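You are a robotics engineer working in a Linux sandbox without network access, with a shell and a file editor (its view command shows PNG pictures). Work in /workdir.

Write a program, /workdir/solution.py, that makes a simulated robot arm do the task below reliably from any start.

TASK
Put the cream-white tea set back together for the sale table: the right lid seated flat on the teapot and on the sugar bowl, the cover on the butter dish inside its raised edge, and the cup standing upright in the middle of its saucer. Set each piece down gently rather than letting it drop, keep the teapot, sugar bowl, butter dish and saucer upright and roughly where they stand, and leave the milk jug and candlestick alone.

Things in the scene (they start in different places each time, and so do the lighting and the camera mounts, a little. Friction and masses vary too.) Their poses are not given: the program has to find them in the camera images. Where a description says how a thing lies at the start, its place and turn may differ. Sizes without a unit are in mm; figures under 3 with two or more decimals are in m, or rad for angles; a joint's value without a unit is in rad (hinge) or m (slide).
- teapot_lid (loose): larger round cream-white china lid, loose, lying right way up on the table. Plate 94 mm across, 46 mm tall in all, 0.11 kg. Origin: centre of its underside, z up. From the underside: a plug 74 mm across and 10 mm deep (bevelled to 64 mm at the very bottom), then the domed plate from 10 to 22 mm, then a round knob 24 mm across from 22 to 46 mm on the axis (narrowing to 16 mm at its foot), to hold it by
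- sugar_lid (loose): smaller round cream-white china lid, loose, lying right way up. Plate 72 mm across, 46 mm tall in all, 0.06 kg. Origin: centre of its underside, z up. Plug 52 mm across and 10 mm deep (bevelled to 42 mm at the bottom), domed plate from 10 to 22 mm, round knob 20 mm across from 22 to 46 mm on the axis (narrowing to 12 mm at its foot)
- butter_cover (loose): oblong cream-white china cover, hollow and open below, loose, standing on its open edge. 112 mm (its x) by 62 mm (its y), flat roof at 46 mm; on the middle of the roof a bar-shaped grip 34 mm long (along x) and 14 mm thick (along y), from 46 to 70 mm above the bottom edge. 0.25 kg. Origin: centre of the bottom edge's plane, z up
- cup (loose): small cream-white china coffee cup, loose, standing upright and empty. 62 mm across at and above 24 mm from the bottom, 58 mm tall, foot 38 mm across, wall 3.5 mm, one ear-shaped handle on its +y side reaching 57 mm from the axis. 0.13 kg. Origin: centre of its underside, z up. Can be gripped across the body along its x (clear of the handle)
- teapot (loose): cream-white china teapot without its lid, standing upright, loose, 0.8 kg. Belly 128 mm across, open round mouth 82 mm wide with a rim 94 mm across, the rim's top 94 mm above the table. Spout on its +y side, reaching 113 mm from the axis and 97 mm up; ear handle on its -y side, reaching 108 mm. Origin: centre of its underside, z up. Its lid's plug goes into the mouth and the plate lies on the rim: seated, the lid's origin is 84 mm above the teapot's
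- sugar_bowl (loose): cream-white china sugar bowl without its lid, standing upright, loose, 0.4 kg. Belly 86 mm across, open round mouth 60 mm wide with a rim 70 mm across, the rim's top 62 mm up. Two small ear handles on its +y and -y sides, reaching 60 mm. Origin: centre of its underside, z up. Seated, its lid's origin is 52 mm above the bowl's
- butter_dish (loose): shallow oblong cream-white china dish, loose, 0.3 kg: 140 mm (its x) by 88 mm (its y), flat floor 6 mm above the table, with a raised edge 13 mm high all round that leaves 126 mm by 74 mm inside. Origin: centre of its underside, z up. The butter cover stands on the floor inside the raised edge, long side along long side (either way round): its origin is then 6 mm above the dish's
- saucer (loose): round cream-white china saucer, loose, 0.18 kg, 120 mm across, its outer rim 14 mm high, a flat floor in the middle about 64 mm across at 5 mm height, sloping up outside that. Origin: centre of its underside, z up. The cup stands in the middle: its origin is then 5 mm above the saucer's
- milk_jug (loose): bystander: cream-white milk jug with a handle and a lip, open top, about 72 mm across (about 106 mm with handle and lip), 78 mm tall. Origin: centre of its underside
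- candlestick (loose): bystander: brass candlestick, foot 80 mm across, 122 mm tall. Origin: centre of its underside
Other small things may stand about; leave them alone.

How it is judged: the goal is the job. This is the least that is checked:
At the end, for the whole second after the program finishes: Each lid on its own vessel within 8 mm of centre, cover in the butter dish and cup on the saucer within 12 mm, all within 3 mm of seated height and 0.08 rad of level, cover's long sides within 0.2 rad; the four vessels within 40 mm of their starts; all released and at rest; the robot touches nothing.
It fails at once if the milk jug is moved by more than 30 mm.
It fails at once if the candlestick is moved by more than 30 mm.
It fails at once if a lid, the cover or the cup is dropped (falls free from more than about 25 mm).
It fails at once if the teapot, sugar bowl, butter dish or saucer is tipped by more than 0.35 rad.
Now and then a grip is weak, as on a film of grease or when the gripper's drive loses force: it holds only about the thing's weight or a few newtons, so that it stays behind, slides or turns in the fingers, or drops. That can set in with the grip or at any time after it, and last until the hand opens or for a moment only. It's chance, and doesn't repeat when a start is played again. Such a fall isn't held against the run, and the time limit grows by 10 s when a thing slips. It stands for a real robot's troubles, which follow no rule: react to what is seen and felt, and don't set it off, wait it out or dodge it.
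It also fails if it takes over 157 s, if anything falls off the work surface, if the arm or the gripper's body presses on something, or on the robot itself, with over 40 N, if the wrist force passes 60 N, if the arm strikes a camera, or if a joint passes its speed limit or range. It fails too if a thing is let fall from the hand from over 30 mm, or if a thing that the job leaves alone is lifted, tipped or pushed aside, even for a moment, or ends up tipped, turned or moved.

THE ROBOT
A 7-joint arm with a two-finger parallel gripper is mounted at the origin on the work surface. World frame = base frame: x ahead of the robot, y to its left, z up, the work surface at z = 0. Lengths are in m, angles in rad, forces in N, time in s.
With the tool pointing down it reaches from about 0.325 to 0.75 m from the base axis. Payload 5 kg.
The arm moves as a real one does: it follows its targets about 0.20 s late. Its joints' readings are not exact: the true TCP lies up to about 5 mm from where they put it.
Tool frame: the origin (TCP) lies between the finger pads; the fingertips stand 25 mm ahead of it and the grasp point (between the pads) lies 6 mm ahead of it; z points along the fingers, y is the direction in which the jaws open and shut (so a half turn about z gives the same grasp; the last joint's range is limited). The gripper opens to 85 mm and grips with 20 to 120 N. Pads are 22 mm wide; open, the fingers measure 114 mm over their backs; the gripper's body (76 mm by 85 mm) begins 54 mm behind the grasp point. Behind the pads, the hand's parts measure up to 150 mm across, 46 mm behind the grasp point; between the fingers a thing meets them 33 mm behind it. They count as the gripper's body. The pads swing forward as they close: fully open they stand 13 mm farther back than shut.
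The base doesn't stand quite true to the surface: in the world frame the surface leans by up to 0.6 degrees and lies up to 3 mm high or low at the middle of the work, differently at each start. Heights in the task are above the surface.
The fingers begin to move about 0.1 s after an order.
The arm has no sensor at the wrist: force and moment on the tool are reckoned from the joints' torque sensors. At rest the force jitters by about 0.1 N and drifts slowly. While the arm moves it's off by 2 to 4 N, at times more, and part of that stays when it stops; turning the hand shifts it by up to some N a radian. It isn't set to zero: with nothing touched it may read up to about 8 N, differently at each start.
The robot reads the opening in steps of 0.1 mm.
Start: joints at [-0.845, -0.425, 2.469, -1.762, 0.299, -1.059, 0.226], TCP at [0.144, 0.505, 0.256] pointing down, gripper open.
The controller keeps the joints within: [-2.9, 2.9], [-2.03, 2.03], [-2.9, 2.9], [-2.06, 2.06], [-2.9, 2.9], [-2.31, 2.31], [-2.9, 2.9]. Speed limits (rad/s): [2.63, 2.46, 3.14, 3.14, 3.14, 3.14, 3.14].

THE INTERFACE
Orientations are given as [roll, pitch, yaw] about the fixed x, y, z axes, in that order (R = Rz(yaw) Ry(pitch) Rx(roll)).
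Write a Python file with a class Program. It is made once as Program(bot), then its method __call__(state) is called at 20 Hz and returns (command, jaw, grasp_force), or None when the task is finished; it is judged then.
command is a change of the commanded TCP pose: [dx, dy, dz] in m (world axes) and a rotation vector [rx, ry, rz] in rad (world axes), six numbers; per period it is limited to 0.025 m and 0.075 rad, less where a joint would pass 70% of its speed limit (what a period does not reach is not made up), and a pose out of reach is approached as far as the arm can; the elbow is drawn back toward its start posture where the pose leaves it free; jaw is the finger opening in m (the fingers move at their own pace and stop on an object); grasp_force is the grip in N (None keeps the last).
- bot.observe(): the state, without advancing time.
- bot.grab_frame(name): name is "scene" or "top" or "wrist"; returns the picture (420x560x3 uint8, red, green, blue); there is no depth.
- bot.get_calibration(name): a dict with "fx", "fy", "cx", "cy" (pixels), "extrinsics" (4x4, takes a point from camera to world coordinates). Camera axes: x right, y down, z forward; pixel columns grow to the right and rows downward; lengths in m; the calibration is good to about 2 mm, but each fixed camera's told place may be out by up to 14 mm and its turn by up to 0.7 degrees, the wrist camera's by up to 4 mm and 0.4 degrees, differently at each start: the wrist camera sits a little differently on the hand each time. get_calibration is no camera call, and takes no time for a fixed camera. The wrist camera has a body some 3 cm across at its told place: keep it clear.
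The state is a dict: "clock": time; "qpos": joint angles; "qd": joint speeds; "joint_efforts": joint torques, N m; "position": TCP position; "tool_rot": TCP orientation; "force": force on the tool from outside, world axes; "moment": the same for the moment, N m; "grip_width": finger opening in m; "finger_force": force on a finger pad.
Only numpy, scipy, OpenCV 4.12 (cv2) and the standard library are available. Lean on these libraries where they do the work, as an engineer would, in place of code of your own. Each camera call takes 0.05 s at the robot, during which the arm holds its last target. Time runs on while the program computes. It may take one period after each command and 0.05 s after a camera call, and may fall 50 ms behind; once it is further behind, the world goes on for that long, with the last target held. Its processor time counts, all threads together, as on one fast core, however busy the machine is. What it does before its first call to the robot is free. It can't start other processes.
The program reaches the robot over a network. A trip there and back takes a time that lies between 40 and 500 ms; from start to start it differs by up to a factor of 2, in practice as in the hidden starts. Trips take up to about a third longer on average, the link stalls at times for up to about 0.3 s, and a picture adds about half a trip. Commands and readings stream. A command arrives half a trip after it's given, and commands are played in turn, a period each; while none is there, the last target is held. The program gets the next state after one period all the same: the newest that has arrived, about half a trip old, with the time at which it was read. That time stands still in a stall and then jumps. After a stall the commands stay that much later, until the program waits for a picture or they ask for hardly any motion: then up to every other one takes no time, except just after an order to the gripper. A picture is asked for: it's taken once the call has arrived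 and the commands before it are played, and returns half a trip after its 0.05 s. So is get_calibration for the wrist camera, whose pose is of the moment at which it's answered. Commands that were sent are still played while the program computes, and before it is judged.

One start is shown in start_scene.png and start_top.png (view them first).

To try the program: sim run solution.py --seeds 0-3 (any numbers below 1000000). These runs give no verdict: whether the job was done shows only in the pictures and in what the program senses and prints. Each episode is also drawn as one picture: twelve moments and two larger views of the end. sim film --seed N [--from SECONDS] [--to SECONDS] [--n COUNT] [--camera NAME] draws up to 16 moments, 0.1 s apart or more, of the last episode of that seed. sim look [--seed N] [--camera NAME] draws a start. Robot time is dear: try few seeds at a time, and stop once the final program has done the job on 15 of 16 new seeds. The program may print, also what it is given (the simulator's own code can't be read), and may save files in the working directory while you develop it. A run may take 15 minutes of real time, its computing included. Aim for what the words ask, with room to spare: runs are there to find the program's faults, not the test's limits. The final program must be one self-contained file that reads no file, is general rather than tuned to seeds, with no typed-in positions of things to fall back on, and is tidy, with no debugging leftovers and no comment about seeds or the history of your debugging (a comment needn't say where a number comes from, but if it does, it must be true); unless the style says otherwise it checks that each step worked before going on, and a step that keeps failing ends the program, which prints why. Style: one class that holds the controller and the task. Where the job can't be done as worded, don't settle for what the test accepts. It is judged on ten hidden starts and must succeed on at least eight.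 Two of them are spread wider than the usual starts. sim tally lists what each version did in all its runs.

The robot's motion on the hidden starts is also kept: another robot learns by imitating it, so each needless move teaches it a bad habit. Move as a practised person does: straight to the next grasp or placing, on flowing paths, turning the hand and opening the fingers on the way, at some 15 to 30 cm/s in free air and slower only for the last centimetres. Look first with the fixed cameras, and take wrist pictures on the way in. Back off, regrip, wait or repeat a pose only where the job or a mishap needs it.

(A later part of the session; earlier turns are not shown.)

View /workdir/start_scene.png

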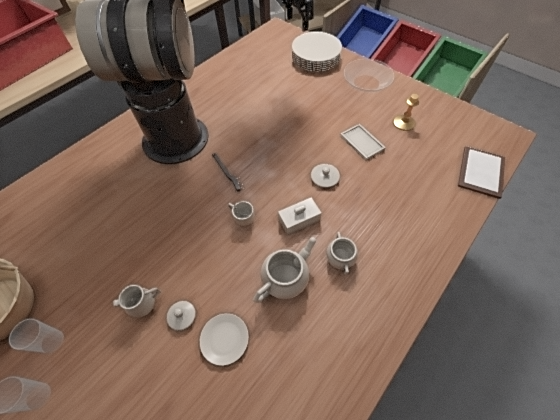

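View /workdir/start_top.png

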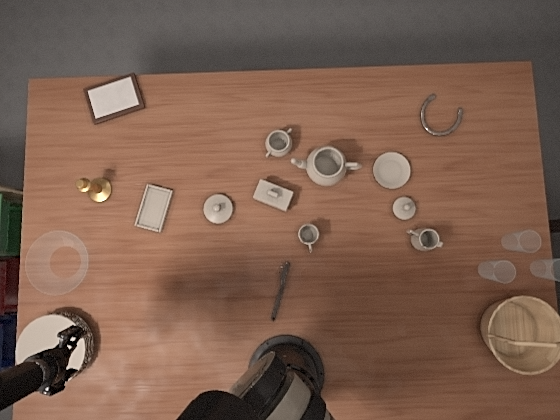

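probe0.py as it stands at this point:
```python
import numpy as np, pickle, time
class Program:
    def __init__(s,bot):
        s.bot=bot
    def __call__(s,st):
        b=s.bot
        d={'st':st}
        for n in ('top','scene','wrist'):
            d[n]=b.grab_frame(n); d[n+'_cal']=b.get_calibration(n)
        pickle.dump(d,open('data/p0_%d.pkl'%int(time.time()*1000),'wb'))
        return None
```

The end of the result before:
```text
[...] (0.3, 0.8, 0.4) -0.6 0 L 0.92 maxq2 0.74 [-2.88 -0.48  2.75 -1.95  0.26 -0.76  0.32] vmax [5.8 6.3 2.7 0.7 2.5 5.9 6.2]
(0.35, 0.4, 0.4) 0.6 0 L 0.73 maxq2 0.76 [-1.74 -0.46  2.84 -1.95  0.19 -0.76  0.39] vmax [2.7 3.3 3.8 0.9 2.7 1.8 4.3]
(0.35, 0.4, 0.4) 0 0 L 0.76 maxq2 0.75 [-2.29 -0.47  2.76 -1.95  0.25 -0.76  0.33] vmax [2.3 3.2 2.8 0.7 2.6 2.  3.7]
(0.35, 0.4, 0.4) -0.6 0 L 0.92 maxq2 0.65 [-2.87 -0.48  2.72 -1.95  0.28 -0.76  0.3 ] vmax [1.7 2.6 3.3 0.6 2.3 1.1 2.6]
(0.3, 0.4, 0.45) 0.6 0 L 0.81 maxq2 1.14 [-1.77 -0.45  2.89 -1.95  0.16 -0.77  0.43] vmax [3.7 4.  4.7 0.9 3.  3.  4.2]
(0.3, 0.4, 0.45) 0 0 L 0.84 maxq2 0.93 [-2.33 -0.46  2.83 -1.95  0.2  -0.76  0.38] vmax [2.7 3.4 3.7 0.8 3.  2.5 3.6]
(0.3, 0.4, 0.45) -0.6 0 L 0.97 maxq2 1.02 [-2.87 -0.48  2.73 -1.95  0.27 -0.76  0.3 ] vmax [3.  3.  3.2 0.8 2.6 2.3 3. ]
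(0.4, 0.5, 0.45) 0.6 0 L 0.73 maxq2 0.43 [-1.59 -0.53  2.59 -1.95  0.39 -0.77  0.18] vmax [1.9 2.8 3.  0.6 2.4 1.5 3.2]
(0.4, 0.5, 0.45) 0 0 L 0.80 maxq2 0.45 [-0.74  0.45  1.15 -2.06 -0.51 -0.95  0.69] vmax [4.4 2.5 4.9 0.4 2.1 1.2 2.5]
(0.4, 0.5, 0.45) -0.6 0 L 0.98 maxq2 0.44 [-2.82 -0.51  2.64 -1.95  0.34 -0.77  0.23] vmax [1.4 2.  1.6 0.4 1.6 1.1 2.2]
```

```bash
cd /workdir; mkdir -p looks; for i in $(seq 100 139); do for c in top scene; do f=$(sim look --seed $i --camera $c | sed 's/picture: //'); mv $f looks/${c}_$i.png; done; done; python3 -c "
import pickle,glob,numpy as np,cv2
np.set_printoptions(precision=3,suppress=True)
from scipy.spatial.transform import Rotation as R
D=[pickle.load(open(f,'rb')) for f in sorted(glob.glob('data/p0*'))]
for n in ('top','scene'):
  E=np.array([d[n+'_cal']['extrinsics'] for d in D]);print(E[:,:3,3].mean(0),E[:,:3,3].std(0),(R.from_matrix(E[:,:3,:3])*R.from_matrix(E[0,:3,:3]).inv()).as_rotvec().std(0))
D1=[pickle.load(open(f,'rb')) for f in sorted(glob.glob('data/p1*'))]
P=[p['im'][...,::-1] for d in D1 for p in d['pics'] if p['tag']=='rest']
z=lambda im,x,y,s=140:cv2.resize(im[y:y+s,x:x+s],(560,560),interpolation=cv2.INTER_CUBIC)
cv2.imwrite('m.png',np.vstack([np.hstack([z(P[8],140,215),z(P[14],420,120),z(P[12],420,60)]),np.hstack([z(P[0],420,40),z(P[0],70,260),z(P[0],400,260)]),np.hstack([z(P[11],220,110,250),z(P[3],200,130,200),z(P[17],300,30,200)])]))
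"
```

View /workdir/m.png

```text
[0.381 0.001 1.191] [0.017 0.011 0.009] [0.013 0.017 0.019]
[ 0.838 -0.382  0.854] [0.013 0.015 0.014] [0.014 0.016 0.03 ]
```

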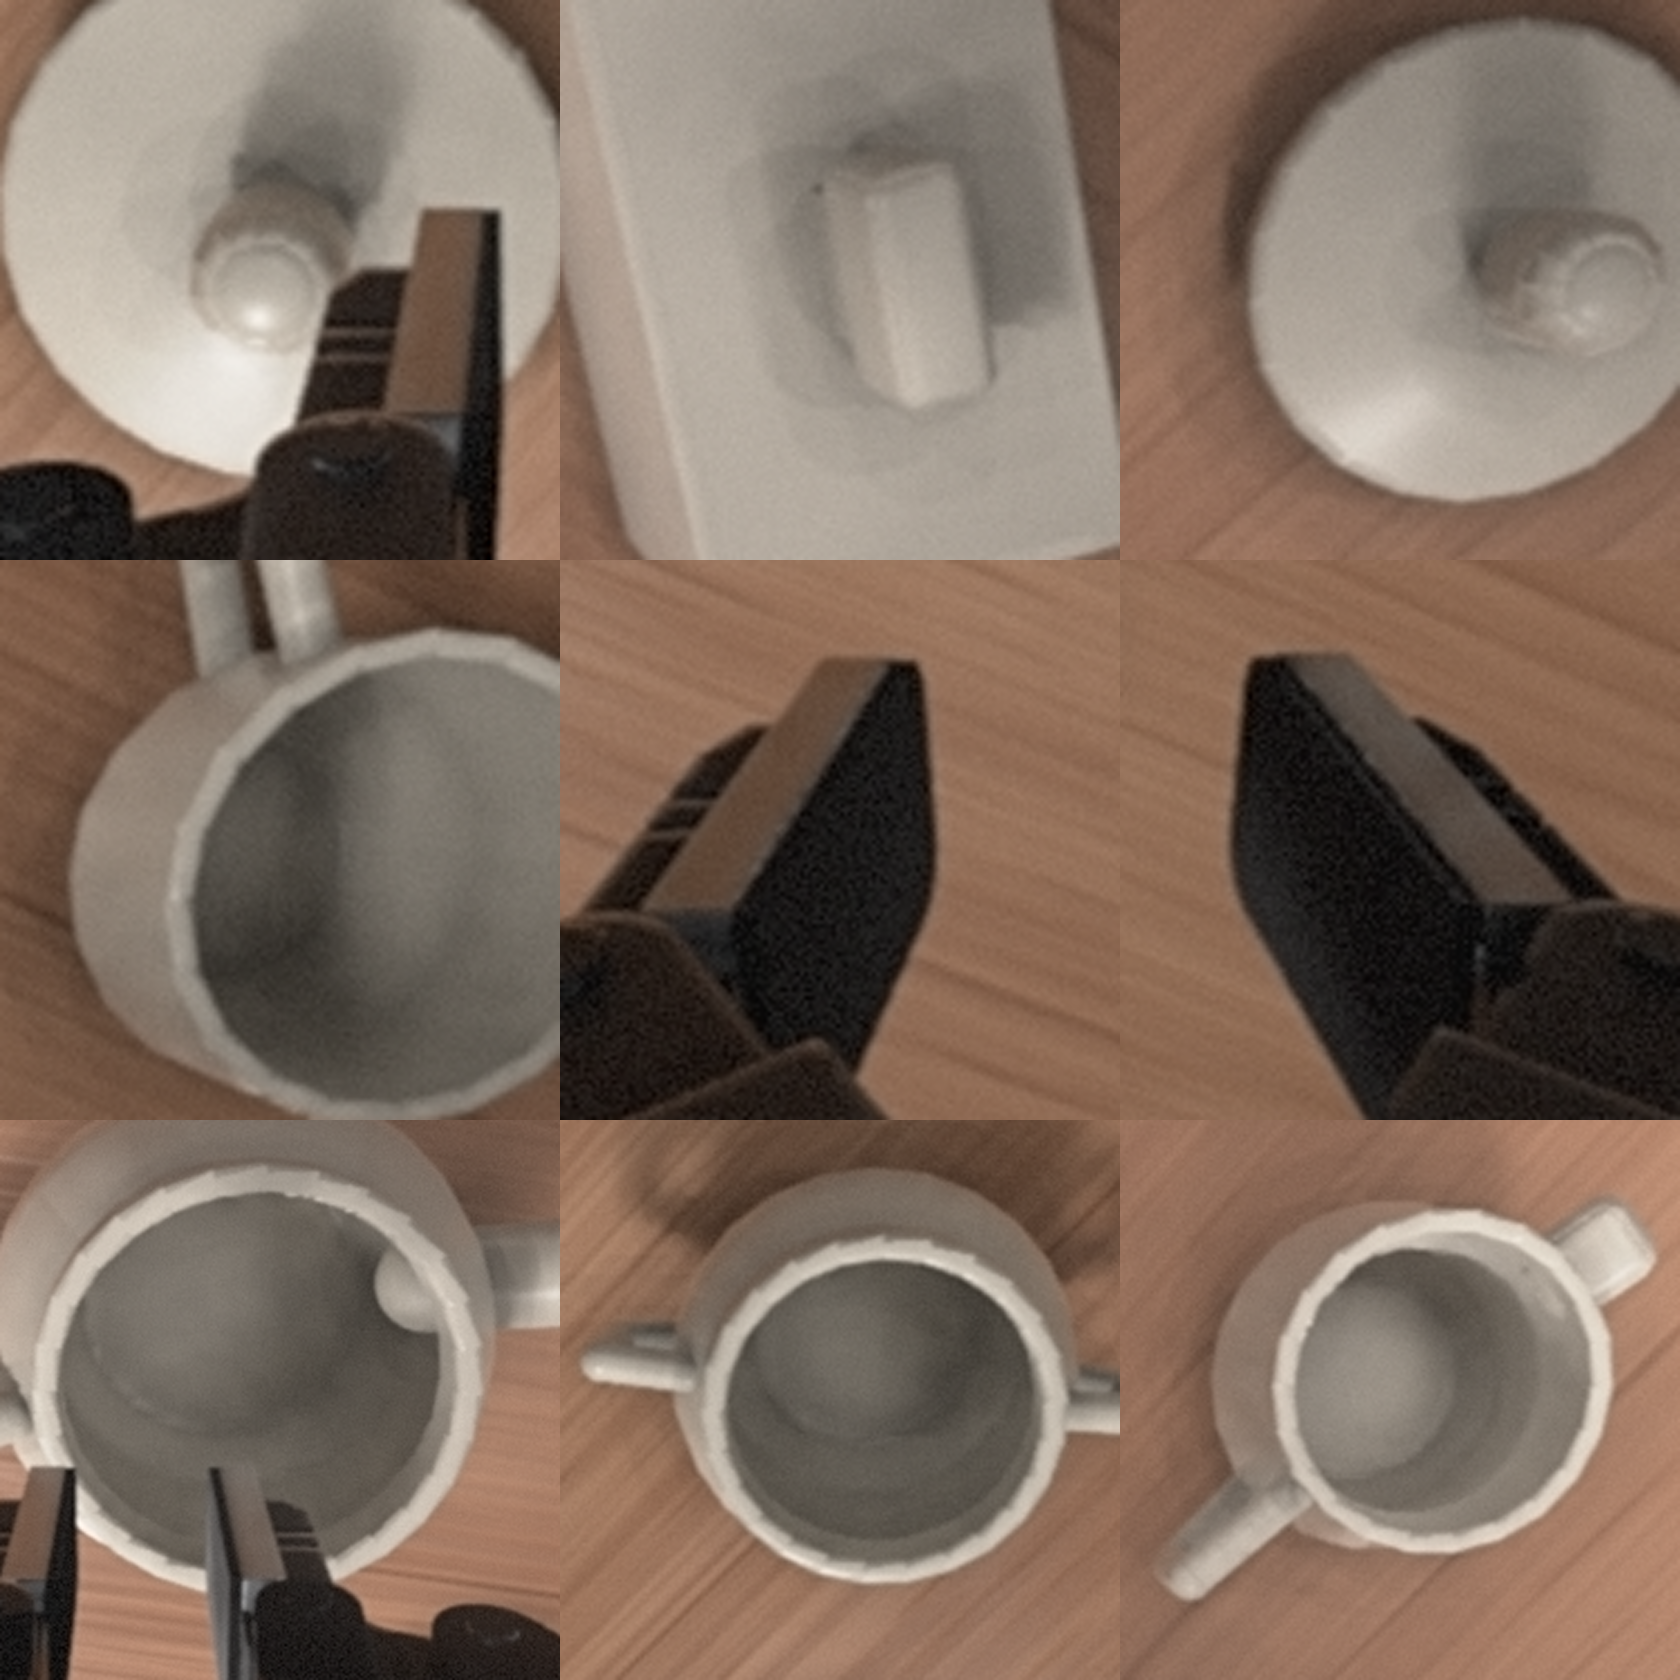

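```bash
cd /workdir; cat > part_head.py <<'E'
"""Put the tea set together: both lids on, the cover in its dish, the cup on its saucer.

The fixed cameras find every piece. Wrist pictures on the way in refine the piece to pick,
then the piece in the hand and its vessel; one more, while the fingers open, checks the seat.
Where the arm cannot reach with the tool straight down, the hand leans about its jaw axis
while the piece stays level. Lengths are in m; poses are 4x4 matrices in the base frame.
"""
import itertools

import cv2
import numpy as np
from scipy.interpolate import BSpline
from scipy.ndimage import map_coordinates, maximum_filter
from scipy.optimize import linear_sum_assignment
from scipy.spatial.transform import Rotation

MM = 1e-3
PERIOD = 0.05

# Shapes, in mm. body: (radius, z) rings, or box: (half x, half y, height).
# edges: (radius, z, +1 if brighter inside) circles that show in a wrist picture.
# mouth: (inner radius, outer radius, z). ears: (y, z) points on handles and spouts.
SHAPES = {
    "teapot_lid": dict(body=[(36, 0), (47, 10), (47, 13)], top=46, edges=[(46.7, 12, 1)]),
    "sugar_lid": dict(body=[(25, 0), (36, 10), (36, 13)], top=46, edges=[(35.8, 12, 1)]),
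    "butter_cover": dict(box=(56, 31, 46), top=70),
    "cup": dict(body=[(19, 0), (31, 24), (31, 58)], top=58, mouth=(27.5, 31, 58),
                edges=[(27.5, 58, -1), (31, 58, 1)], ears=[(40, 48), (46, 46), (52, 42)]),
    "teapot": dict(body=[(44, 0), (60, 20), (64, 42), (60, 64), (47, 94)], top=97,
                   mouth=(41, 47, 94), edges=[(41, 94, -1), (47, 94, 1)],
                   ears=[(78, 55), (90, 70), (105, 88), (-78, 76), (-90, 72), (-102, 58)]),
    "sugar_bowl": dict(body=[(30, 0), (41, 15), (43, 28), (40, 44), (35, 62)], top=62,
                       mouth=(30, 35, 62), edges=[(30, 62, -1), (35, 62, 1)],
                       ears=[(49, 48), (56, 44), (-49, 48), (-56, 44)]),
    "butter_dish": dict(box=(70, 44, 13), top=13),
    "saucer": dict(body=[(34, 0), (60, 14)], top=14, edges=[(59.7, 14, 1)]),
    "milk_jug": dict(body=[(30, 0), (36, 14), (36, 30), (30, 78)], top=78, mouth=(26, 30, 78),
                     ears=[(40, 76), (-45, 64), (-57, 55)]),
}
CANDLESTICK_RADIUS, CANDLESTICK_HEIGHT = 0.045, 0.122
WORK_RADII, WORK_AZIMUTH = (0.30, 0.82), 1.25
E
cat > part_vis.py <<'E'

    # ------------------------------------------------------------------ geometry

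    @staticmethod
    def pose(position, rotvec=(0.0, 0.0, 0.0)):
        pose = np.eye(4)
        pose[:3, :3] = cv2.Rodrigues(np.array(rotvec, float))[0]
        pose[:3, 3] = position
        return pose

    @staticmethod
    def apply(pose, points):
        return points @ pose[:3, :3].T + pose[:3, 3]

    @staticmethod
    def yaw_of(pose):
        return np.arctan2(-pose[0, 1], pose[1, 1])

    @staticmethod
    def ring(radius, z, count=32):
        angle = np.linspace(0, 2 * np.pi, count, endpoint=False)
        return np.c_[radius * np.cos(angle), radius * np.sin(angle), np.full(count, z)] * MM

    @staticmethod
    def block(xs, ys, zs):
        return np.array(list(itertools.product(xs, ys, zs))) * MM

    @staticmethod
    def project(camera, points):
        local = (points - camera["extrinsics"][:3, 3]) @ camera["extrinsics"][:3, :3]
        return (local[..., :2] / np.maximum(local[..., 2:], 0.01) * (camera["fx"], camera["fy"])
                + (camera["cx"], camera["cy"]))

    @staticmethod
    def unproject(camera, pixels, z):
        """Where the rays through the pixels meet the level z."""
        flat = (np.asarray(pixels) - (camera["cx"], camera["cy"])) / (camera["fx"], camera["fy"])
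        rays = np.insert(flat, 2, 1.0, axis=-1) @ camera["extrinsics"][:3, :3].T
        eye = camera["extrinsics"][:3, 3]
        return eye + rays * (z - eye[2]) / rays[..., 2:]

    @staticmethod
    def sample(image, pixels):
        return map_coordinates(image, [pixels[..., 1], pixels[..., 0]], order=1, mode="nearest")

    @staticmethod
    def fill_hull(image, pixels, value=255):
        hull = cv2.convexHull(np.round(pixels * 16).astype(np.int32))
        cv2.fillConvexPoly(image, hull, value, cv2.LINE_8, 4)
        return image

    def hull_points(self, name):
        shape = SHAPES[name]
        if "box" in shape:
            x, y, z = shape["box"]
            return self.block((-x, x), (-y, y), (0, z))
        return np.vstack([self.ring(*ring, 24) for ring in shape["body"]])

    def edge_points(self, name):
        """Points on a piece's outline, and at each the direction from bright to dark."""
        shape = SHAPES[name]
        if "box" in shape:
            x, y, z = shape["box"]
            points = [(a * x, s * y, z) for s in (-1, 1) for a in np.linspace(-0.92, 0.92, 24)]
            points += [(s * x, a * y, z) for s in (-1, 1) for a in np.linspace(-0.88, 0.88, 20)]
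            normals = np.repeat([(0, -1, 0), (0, 1, 0), (-1, 0, 0), (1, 0, 0)], [24, 24, 20, 20], 0)
            return np.array(points) * MM, normals.astype(float)
        count = 96 // len(shape["edges"])
        return (np.vstack([self.ring(r, z, count) for r, z, _ in shape["edges"]]),
                np.vstack([self.ring(sign / MM, 0, count) for _, _, sign in shape["edges"]]))

    # ------------------------------------------------------------------ fixed cameras

    @staticmethod
    def redness(picture):
        smooth = cv2.GaussianBlur(picture.astype(np.float32), (0, 0), 0.6)
        return (smooth[..., 0] - smooth[..., 1]) / (smooth[..., 0] + smooth[..., 1] + 10)

    def read_view(self, picture, camera):
        """Maps of one fixed picture: china (+1) against the wood near it (-1), and brightness."""
        height, width = picture.shape[:2]
        small = (width // 4, height // 4)
        grid = np.stack(np.meshgrid(np.arange(small[0]), np.arange(small[1])), -1) * 4 + 1.5
        x, y, _ = self.unproject(camera, grid, 0.03).transpose(2, 0, 1)
        radius = np.hypot(x, y)
        work = (radius > WORK_RADII[0]) & (radius < WORK_RADII[1])
        work &= abs(np.arctan2(y, x)) < WORK_AZIMUTH
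        work = cv2.resize(work.astype(np.uint8), (width, height)) > 0
        red = self.redness(picture)
        coarse = np.clip(cv2.resize(red, small, interpolation=cv2.INTER_AREA) * 1000, 0, 255)
        wood = cv2.morphologyEx(cv2.medianBlur(coarse.astype(np.uint8), 3), cv2.MORPH_CLOSE,
                                cv2.getStructuringElement(cv2.MORPH_ELLIPSE, (15, 15)))
        wood = cv2.resize(cv2.blur(wood, (3, 3)), (width, height)).astype(np.float32) / 1000
        china = np.percentile(red[work], 2)
        share = (wood - red) / np.maximum(wood - china, 0.03)
        light = np.log(picture[..., 1].astype(np.float32) + 10)
        return dict(camera=camera, picture=picture, work=work, light=light,
                    china=np.clip((share - 0.45) * 3, -1, 1).astype(np.float32))

    def match_outline(self, view, name, pose, reach):
        """How well a piece near this pose explains a view, and the pose shifted to fit."""
        camera, shape = view["camera"], SHAPES[name]
        pixels = self.project(camera, self.apply(pose, self.hulls[name]))
        corner = np.floor(pixels.min(0)) - 5
        size = (np.ceil(pixels.max(0)) + 6 - corner).astype(int)

        def drawn(points):
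            fine = self.fill_hull(np.zeros(size[::-1] * 3, np.uint8), (points - corner) * 3 + 1)
            return cv2.resize(fine, tuple(size), interpolation=cv2.INTER_AREA) * np.float32(1 / 255)

        def correlate(image, kernel):
            patch = cv2.getRectSubPix(image, tuple(size + 2 * reach), tuple(corner + (size - 1) / 2))
            return cv2.matchTemplate(patch, kernel, cv2.TM_CCORR)

        inside = drawn(pixels)
        soft = cv2.GaussianBlur(inside, (0, 0), 1.8)
        kernel = (2 * inside - 1) * (soft * (1 - soft) + 0.02 * inside)
        score = correlate(view["china"], kernel / abs(kernel).sum())
        if "mouth" in shape:
            inner, outer, z = shape["mouth"]
            hole, rim = (drawn(self.project(camera, self.apply(pose, self.ring(r, z))))
                         for r in (inner, outer))
            rim -= hole
            contrast = correlate(view["light"], rim / rim.sum() - hole / hole.sum())
            score += np.minimum(contrast, 0.5) - 0.3
        _, best, _, at = cv2.minMaxLoc(score)
        middle = pose[:3, 3] + (0, 0, shape["top"] * MM / 2)
        moved = self.unproject(camera, self.project(camera, middle) + at - reach, middle[2])
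        return best, self.pose(moved - middle) @ pose

    def find_yaw(self, china, camera, name, pose):
        """The turn that lays a round piece's handles on china with wood to either side."""
        y, z = np.array(SHAPES[name]["ears"]).T * MM
        yaw = np.linspace(-np.pi, np.pi, 72, endpoint=False)[:, None]
        score = 0
        for x, weight in ((0, 1), (-0.014, -0.4), (0.014, -0.4)):
            points = np.stack(np.broadcast_arrays(x * np.cos(yaw) - y * np.sin(yaw),
                                                  x * np.sin(yaw) + y * np.cos(yaw), z), -1)
            score += weight * self.sample(china, self.project(camera, points + pose[:3, 3])).mean(1)
        return yaw[:, 0], score

    def find_blobs(self, view):
        """Pixel, half thickness (m) and long direction of each china-coloured blob."""
        mask = (cv2.GaussianBlur(view["china"], (0, 0), 1.2) > 0).astype(np.uint8)
        depth = cv2.distanceTransform(mask, cv2.DIST_L2, 5)
        smooth = cv2.GaussianBlur(depth, (0, 0), 3)
        peaks = (smooth == maximum_filter(smooth, 15)) & (depth > 5) & view["work"]
        camera = view["camera"]
        scale = camera["extrinsics"][2, 3] / camera["fx"]
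        return [(np.array([u, v], float), depth[v, u] * scale) for v, u in np.argwhere(peaks)]

    def match_blob(self, top, scene, name, pixel):
        """Score of one piece as the cause of a blob in the top view, and its pose in each view."""
        shape = SHAPES[name]
        position = self.unproject(top["camera"], pixel, shape["top"] * MM / 2) * (1, 1, 0)

        def best(yaws, reach):
            return max((self.match_outline(top, name, self.pose(position, (0, 0, yaw)), reach)
                        for yaw in yaws), key=lambda match: match[0])

        if "box" in shape:
            score, pose = best(np.arange(8) * np.pi / 8, 6)
            if score > 0.3:
                position = pose[:3, 3]
                score, pose = best(self.yaw_of(pose) + np.linspace(-0.18, 0.18, 7), 2)
        else:
            score, pose = best([0.0], 6)
        second, other = self.match_outline(scene, name, pose, 12)
        return score + 0.7 * second, pose, other

    def find_candlestick(self, view):
        picture = view["picture"].astype(np.float32)
        red, green, blue = picture.transpose(2, 0, 1)
        brass = ((green - blue > 0.27 * green + 8) & (green - blue > red - green) & view["work"])
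        count, _, stats, centres = cv2.connectedComponentsWithStats(
            cv2.morphologyEx(brass.astype(np.uint8), cv2.MORPH_CLOSE, np.ones((7, 7), np.uint8)))
        return [self.unproject(view["camera"], centres[i], 0.025)[:2]
                for i in range(1, count) if stats[i, cv2.CC_STAT_AREA] > 100]

    def identify(self, top, scene, names):
        """Give each name one blob of the top view. Returns {name: (score, pose)}."""
        blobs = self.find_blobs(top)
        scores = np.full((len(names), len(blobs)), -1.0)
        poses = {}
        for (i, name), (j, (pixel, half)) in itertools.product(enumerate(names), enumerate(blobs)):
            shape = SHAPES[name]
            expected = shape["box"][1] if "box" in shape else max(shape["body"])[0]
            if -0.020 < half - expected * MM < 0.018:
                scores[i, j], *poses[i, j] = self.match_blob(top, scene, name, pixel)
        found = {}
        while True:
            pairs = [p for p in zip(*linear_sum_assignment(scores, True)) if scores[p] > -1]
            clashes = [min(a, b, key=lambda p: scores[p]) for a, b in itertools.combinations(pairs, 2)
                       if np.linalg.norm(poses[a][0][:2, 3] - poses[b][0][:2, 3]) < 0.06]
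            if not clashes:
                break
            scores[clashes[0]] = -1
        if not pairs:
            return found
        # The cameras err independently, so half their disagreement comes off every piece.
        apart = np.median([poses[p][1][:3, 3] - poses[p][0][:3, 3] for p in pairs], axis=0)
        for i, j in pairs:
            pose, other = poses[i, j]
            if "ears" in SHAPES[names[i]]:
                yaws, first = self.find_yaw(top["china"], top["camera"], names[i], pose)
                _, second = self.find_yaw(scene["china"], scene["camera"], names[i], other)
                pose = self.pose(pose[:3, 3], (0, 0, yaws[np.argmax(first + 0.5 * second)]))
            found[names[i]] = scores[i, j], self.pose(apart / 2) @ pose
        return found
E
cat > tsurvey.py <<'E'
import pickle,glob,time,sys
exec(open('part_head.py').read()+'\nclass Program:\n'+open('part_vis.py').read())
cv2.setNumThreads(1)
p=Program();p.hulls={n:p.hull_points(n) for n in SHAPES}
D=[pickle.load(open(f,'rb')) for f in sorted(glob.glob('data/p0*'))]
cal={n:dict(D[0][n+'_cal']) for n in ('top','scene')}
for n in cal:
    E=np.array([d[n+'_cal']['extrinsics'] for d in D]);M=E.mean(0);M[:3,:3]=Rotation.from_matrix(E[:,:3,:3]).mean().as_matrix();cal[n]['extrinsics']=M
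for i in range(100,140):
    D.append({**{n:cv2.imread('looks/%s_%d.png'%(n,i))[...,::-1].copy() for n in cal},**{n+'_cal':cal[n] for n in cal}})
out=[];out2=[]
for k,d in enumerate(D):
    t=time.process_time()
    top,sc=(p.read_view(d[n],d[n+'_cal']) for n in ('top','scene'))
    F=p.identify(top,sc,list(SHAPES));c=p.find_candlestick(top)
    print(k,'%.2fs'%(time.process_time()-t),len(p.find_blobs(top)),len(c),' '.join('%s %.2f'%(n[:9],F[n][0]) for n in F))
    im=d['top'][...,::-1].copy()
    for n,(s,T) in F.items():
        px=p.project(top['camera'],p.apply(T,p.hulls[n]));cv2.polylines(im,[cv2.convexHull(px.round().astype(np.int32))],True,(0,255,0))
        for y,z in SHAPES[n].get('ears',[]):cv2.circle(im,tuple(p.project(top['camera'],p.apply(T,np.array([0,y,z])*MM)).round().astype(int)),1,(255,0,0),-1)
        cv2.putText(im,{'teapot_lid':'TL','sugar_lid':'sl','butter_cover':'cov','butter_dish':'dish','sugar_bowl':'bowl','milk_jug':'jug'}.get(n,n),tuple((px.min(0)-[0,2]).astype(int)),0,.4,(0,255,255))
    for x in c:cv2.circle(im,tuple(p.project(top['camera'],np.r_[x,0]).round().astype(int)),14,(0,0,255))
    cv2.putText(im,str(k),(85,100),0,.5,(255,255,255))
    out.append(im[85:290,70:490]);out2.append(((top['china']+1)*127).astype(np.uint8)[85:290,70:490])
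for j in range(2):cv2.imwrite('m%d.png'%j,np.vstack([np.hstack(out[j*28+i*4:j*28+i*4+4]) for i in range(7)]))
cv2.imwrite('m.png',np.vstack([np.hstack(out2[i*4:i*4+4]) for i in range(7)]))
E
OMP_NUM_THREADS=1 python3 tsurvey.py
```

View /workdir/m0.png

View /workdir/m1.png

```text
0 0.41s 10 0 teapot_li 1.40 sugar_lid 1.41 butter_co 1.20 cup 1.23 teapot 1.44 sugar_bow 1.38 butter_di 1.46 saucer 1.40 milk_jug 1.29
1 0.37s 11 0 teapot_li 1.44 sugar_lid 1.45 butter_co 1.07 cup 1.36 teapot 1.38 sugar_bow 1.30 butter_di 1.42 saucer 1.42 milk_jug 1.26
2 0.35s 10 0 teapot_li 1.46 sugar_lid 1.44 butter_co 1.17 cup 1.39 teapot 1.43 sugar_bow 1.27 butter_di 1.30 saucer 1.44 milk_jug 1.37
3 0.42s 11 0 teapot_li 1.43 sugar_lid 1.39 butter_co 1.21 cup 1.13 teapot 1.27 sugar_bow 1.14 butter_di 1.44 saucer 1.44 milk_jug 1.17
4 0.34s 8 0 teapot_li 1.45 sugar_lid 1.42 butter_co 1.04 cup 1.26 teapot 1.30 sugar_bow 0.99 butter_di 1.42 saucer 1.43
5 0.37s 10 0 teapot_li 1.44 sugar_lid 1.39 butter_co 1.37 cup 1.11 teapot 1.43 sugar_bow 1.36 butter_di 1.43 saucer 1.51 milk_jug 1.24
6 0.30s 9 0 teapot_li 1.45 sugar_lid 1.38 butter_co 1.11 cup 1.20 teapot 1.28 sugar_bow 1.30 butter_di 1.39 saucer 1.43 milk_jug 1.23
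7 0.37s 11 1 teapot_li 1.45 sugar_lid 1.38 butter_co 1.32 cup 1.26 teapot 1.42 sugar_bow 1.29 butter_di 1.36 saucer 1.42 milk_jug 1.38
8 0.33s 9 1 teapot_li 1.41 sugar_lid 1.42 butter_co 1.04 cup 1.24 teapot 1.38 sugar_bow 1.41 butter_di 1.42 saucer 1.47 milk_jug 1.13
9 0.37s 10 0 teapot_li 1.46 sugar_lid 1.37 butter_co 1.20 cup 1.36 teapot 1.29 sugar_bow 1.35 butter_di 1.43 saucer 1.43 milk_jug 1.29
10 0.39s 11 0 teapot_li 1.42 sugar_lid 1.36 butter_co 1.19 cup 0.86 teapot 1.29 sugar_bow 1.12 butter_di 1.43 saucer 1.46 milk_jug 1.17
11 0.31s 9 0 teapot_li 1.49 sugar_lid 1.43 butter_co 1.04 cup 1.16 teapot 1.42 sugar_bow 1.42 butter_di 1.42 saucer 1.46 milk_jug 1.14
12 0.27s 9 0 teapot_li 1.47 sugar_lid 1.43 butter_co 1.40 cup 1.38 teapot 1.25 sugar_bow 1.44 butter_di 1.45 saucer 1.47 milk_jug 1.25
13 0.32s 10 0 teapot_li 1.44 sugar_lid 1.43 butter_co 1.24 cup 1.11 teapot 1.24 sugar_bow 1.40 butter_di 1.22 saucer 1.46 milk_jug 1.30
14 0.30s 9 0 teapot_li 1.42 sugar_lid 1.42 butter_co 1.37 cup 1.20 teapot 1.10 sugar_bow 1.08 butter_di 1.40 saucer 1.48 milk_jug 1.14
15 0.32s 9 0 teapot_li 1.40 sugar_lid 1.40 butter_co 1.24 cup 1.03 teapot 1.08 sugar_bow 1.12 butter_di 1.35 saucer 1.40 milk_jug 1.05
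16 0.35s 10 0 teapot_li 1.40 sugar_lid 1.41 butter_co 1.16 cup 1.04 teapot 1.31 sugar_bow 1.27 butter_di 1.36 saucer 1.28 milk_jug 1.24
17 0.36s 9 0 teapot_li 1.43 sugar_lid 1.24 butter_co 1.11 cup 1.34 teapot 0.90 sugar_bow 1.25 butter_di 1.27 saucer 1.43 milk_jug 0.58
18 0.37s 9 0 teapot_li 1.38 sugar_lid 1.35 butter_co 1.27 cup 1.19 teapot 1.09 sugar_bow 0.98 butter_di 1.34 saucer 1.41 milk_jug 1.08
19 0.37s 11 0 teapot_li 1.46 sugar_lid 1.43 butter_co 1.20 cup 1.25 teapot 1.44 sugar_bow 1.20 butter_di 1.25 saucer 1.46 milk_jug 1.28
20 0.30s 9 0 teapot_li 1.39 sugar_lid 1.36 butter_co 1.23 cup 1.29 teapot 1.42 sugar_bow 1.40 butter_di 1.34 saucer 1.34 milk_jug 1.08
21 0.26s 9 1 teapot_li 1.41 sugar_lid 1.35 butter_co 1.14 cup 1.15 teapot 1.26 sugar_bow 1.28 butter_di 1.36 saucer 1.40 milk_jug 0.88
22 0.32s 10 0 teapot_li 1.46 sugar_lid 1.39 butter_co 1.10 cup 1.16 teapot 1.24 sugar_bow 1.18 butter_di 1.37 saucer 1.45 milk_jug 1.15
23 0.30s 9 0 teapot_li 1.41 sugar_lid 1.39 butter_co 1.30 cup 1.32 teapot 1.33 sugar_bow 1.28 butter_di 1.37 saucer 1.44 milk_jug 1.27
24 0.34s 11 0 teapot_li 1.37 sugar_lid 1.36 butter_co 1.36 cup 1.36 teapot 1.33 sugar_bow 1.33 butter_di 1.41 saucer 1.43 milk_jug 1.20
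25 0.30s 9 0 teapot_li 1.48 sugar_lid 1.49 butter_co 1.00 cup 1.20 teapot 1.32 sugar_bow 1.37 butter_di 1.27 saucer 1.35 milk_jug 1.03
26 0.37s 10 0 teapot_li 1.43 sugar_lid 1.41 butter_co 1.39 cup 1.15 teapot 1.25 sugar_bow 1.28 butter_di 1.28 saucer 1.41 milk_jug 1.01
27 0.34s 9 0 teapot_li 1.37 sugar_lid 1.41 butter_co 1.20 cup 1.35 teapot 1.35 sugar_bow 1.39 butter_di 1.34 saucer 1.44 milk_jug 1.12
28 0.38s 11 0 teapot_li 1.37 sugar_lid 1.33 butter_co 1.20 cup 1.36 teapot 1.35 sugar_bow 1.31 butter_di 1.35 saucer 1.07 milk_jug 0.71
29 0.35s 9 0 teapot_li 1.40 sugar_lid 1.29 butter_co 1.11 cup 0.55 teapot 1.38 sugar_bow 1.25 butter_di 1.13 saucer 1.48 milk_jug 0.62
30 0.41s 11 1 teapot_li 1.41 sugar_lid 1.39 butter_co 1.26 cup 1.33 teapot 1.42 sugar_bow 1.48 butter_di 1.37 saucer 1.39 milk_jug 1.39
31 0.34s 11 0 teapot_li 1.36 sugar_lid 1.39 butter_co 1.28 cup 1.01 teapot 1.31 sugar_bow 1.33 butter_di 1.32 saucer 1.41 milk_jug 1.25
32 0.30s 9 0 teapot_li 1.40 sugar_lid 1.34 butter_co 1.12 cup 1.18 teapot 1.26 sugar_bow 1.17 butter_di 1.26 saucer 1.29 milk_jug 0.62
33 0.36s 9 0 teapot_li 1.43 sugar_lid 1.41 butter_co 1.40 cup 1.27 teapot 1.34 sugar_bow 1.31 butter_di 1.41 saucer 1.44 milk_jug 1.32
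34 0.37s 10 0 teapot_li 1.08 sugar_lid 1.14 butter_co 1.22 cup 0.56 teapot 1.31 sugar_bow 0.72 butter_di 1.13 saucer 1.44 milk_jug 0.67
35 0.35s 10 0 teapot_li 0.95 sugar_lid 1.37 butter_co 1.17 cup 1.16 teapot 1.15 sugar_bow 0.76 butter_di 1.36 saucer 1.37 milk_jug 0.78
36 0.34s 9 0 teapot_li 1.46 sugar_lid 1.41 butter_co 1.04 cup 1.02 teapot 1.42 sugar_bow 1.35 butter_di 1.42 saucer 1.42 milk_jug 1.07
37 0.50s 13 0 teapot_li 1.38 sugar_lid 1.40 butter_co 1.23 cup 1.30 teapot 1.36 sugar_bow 1.53 butter_di 1.29 saucer 1.40 milk_jug 1.32
38 0.41s 11 0 teapot_li 1.45 sugar_lid 1.46 butter_co 1.24 cup 1.15 teapot 1.12 sugar_bow 1.23 butter_di 1.34 saucer 1.19 milk_jug 0.62
39 0.43s 12 0 teapot_li 1.41 sugar_lid 1.48 butter_co 1.36 cup 1.29 teapot 1.31 sugar_bow 1.31 butter_di 1.41 saucer 1.45 milk_jug 1.36
40 0.29s 9 0 teapot_li 1.45 sugar_lid 1.40 butter_co 1.25 cup 1.31 teapot 1.30 sugar_bow 1.11 butter_di 1.37 saucer 1.38 milk_jug 0.54
41 0.36s 11 0 teapot_li 1.44 sugar_lid 1.41 butter_co 1.14 cup 1.22 teapot 1.31 sugar_bow 1.30 butter_di 1.36 saucer 1.28 milk_jug 1.21
42 0.40s 10 1 teapot_li 1.39 sugar_lid 1.42 butter_co 1.30 cup 1.23 teapot 1.31 sugar_bow 1.25 butter_di 1.39 saucer 1.44 milk_jug 1.20
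43 0.35s 9 0 teapot_li 1.44 sugar_lid 1.45 butter_co 1.32 cup 1.19 teapot 1.34 sugar_bow 1.28 butter_di 1.40 saucer 1.46 milk_jug 1.20
44 0.25s 9 0 teapot_li 1.41 sugar_lid 1.41 butter_co 1.22 cup 1.23 teapot 1.27 sugar_bow 1.28 butter_di 1.21 saucer 1.39 milk_jug 0.89
45 0.36s 10 0 teapot_li 1.43 sugar_lid 1.40 butter_co 1.26 cup 1.41 teapot 1.34 sugar_bow 1.45 butter_di 1.29 saucer 1.43 milk_jug 0.81
46 0.43s 11 0 teapot_li 1.46 sugar_lid 1.43 butter_co 1.13 cup 1.25 teapot 1.33 sugar_bow 1.26 butter_di 1.32 saucer 1.38 milk_jug 1.23
47 0.36s 9 0 teapot_li 1.40 sugar_lid 1.43 butter_co 1.24 cup 1.21 teapot 1.30 sugar_bow 1.42 butter_di 1.37 saucer 1.46 milk_jug 1.19
48 0.37s 10 0 teapot_li 1.37 sugar_lid 1.44 butter_co 1.27 cup 1.35 teapot 1.34 sugar_bow 1.09 butter_di 1.37 saucer 1.47 milk_jug 1.23
49 0.39s 11 0 teapot_li 1.37 sugar_lid 1.42 butter_co 0.86 cup 0.86 teapot 1.25 sugar_bow 0.89 butter_di 0.97 saucer 1.43 milk_jug 1.29
50 0.31s 9 1 teapot_li 1.40 sugar_lid 1.35 butter_co 1.32 cup 1.33 teapot 1.20 sugar_bow 1.38 butter_di 1.27 saucer 1.42 milk_jug 1.05
51 0.47s 12 0 teapot_li 1.22 sugar_lid 1.45 butter_co 1.19 cup 1.15 teapot 1.16 sugar_bow 1.38 butter_di 1.31 saucer 1.46 milk_jug 1.18
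52 0.34s 9 0 teapot_li 1.43 sugar_lid 1.41 butter_co 1.27 cup 1.21 teapot 1.38 sugar_bow 1.19 butter_di 1.31 saucer 1.37 milk_jug 1.33
53 0.32s 9 0 teapot_li 1.40 sugar_lid 1.39 butter_co 1.23 cup 1.03 teapot 1.30 sugar_bow 1.27 butter_di 1.27 saucer 1.48 milk_jug 1.08
54 0.42s 12 0 teapot_li 1.42 sugar_lid 1.42 butter_co 1.34 cup 1.31 teapot 1.45 sugar_bow 1.44 butter_di 1.34 saucer 1.45 milk_jug 1.32
55 0.37s 12 0 teapot_li 1.44 sugar_lid 1.43 butter_co 1.20 cup 1.34 teapot 1.26 sugar_bow 1.24 butter_di 1.32 saucer 1.44 milk_jug 1.30
```

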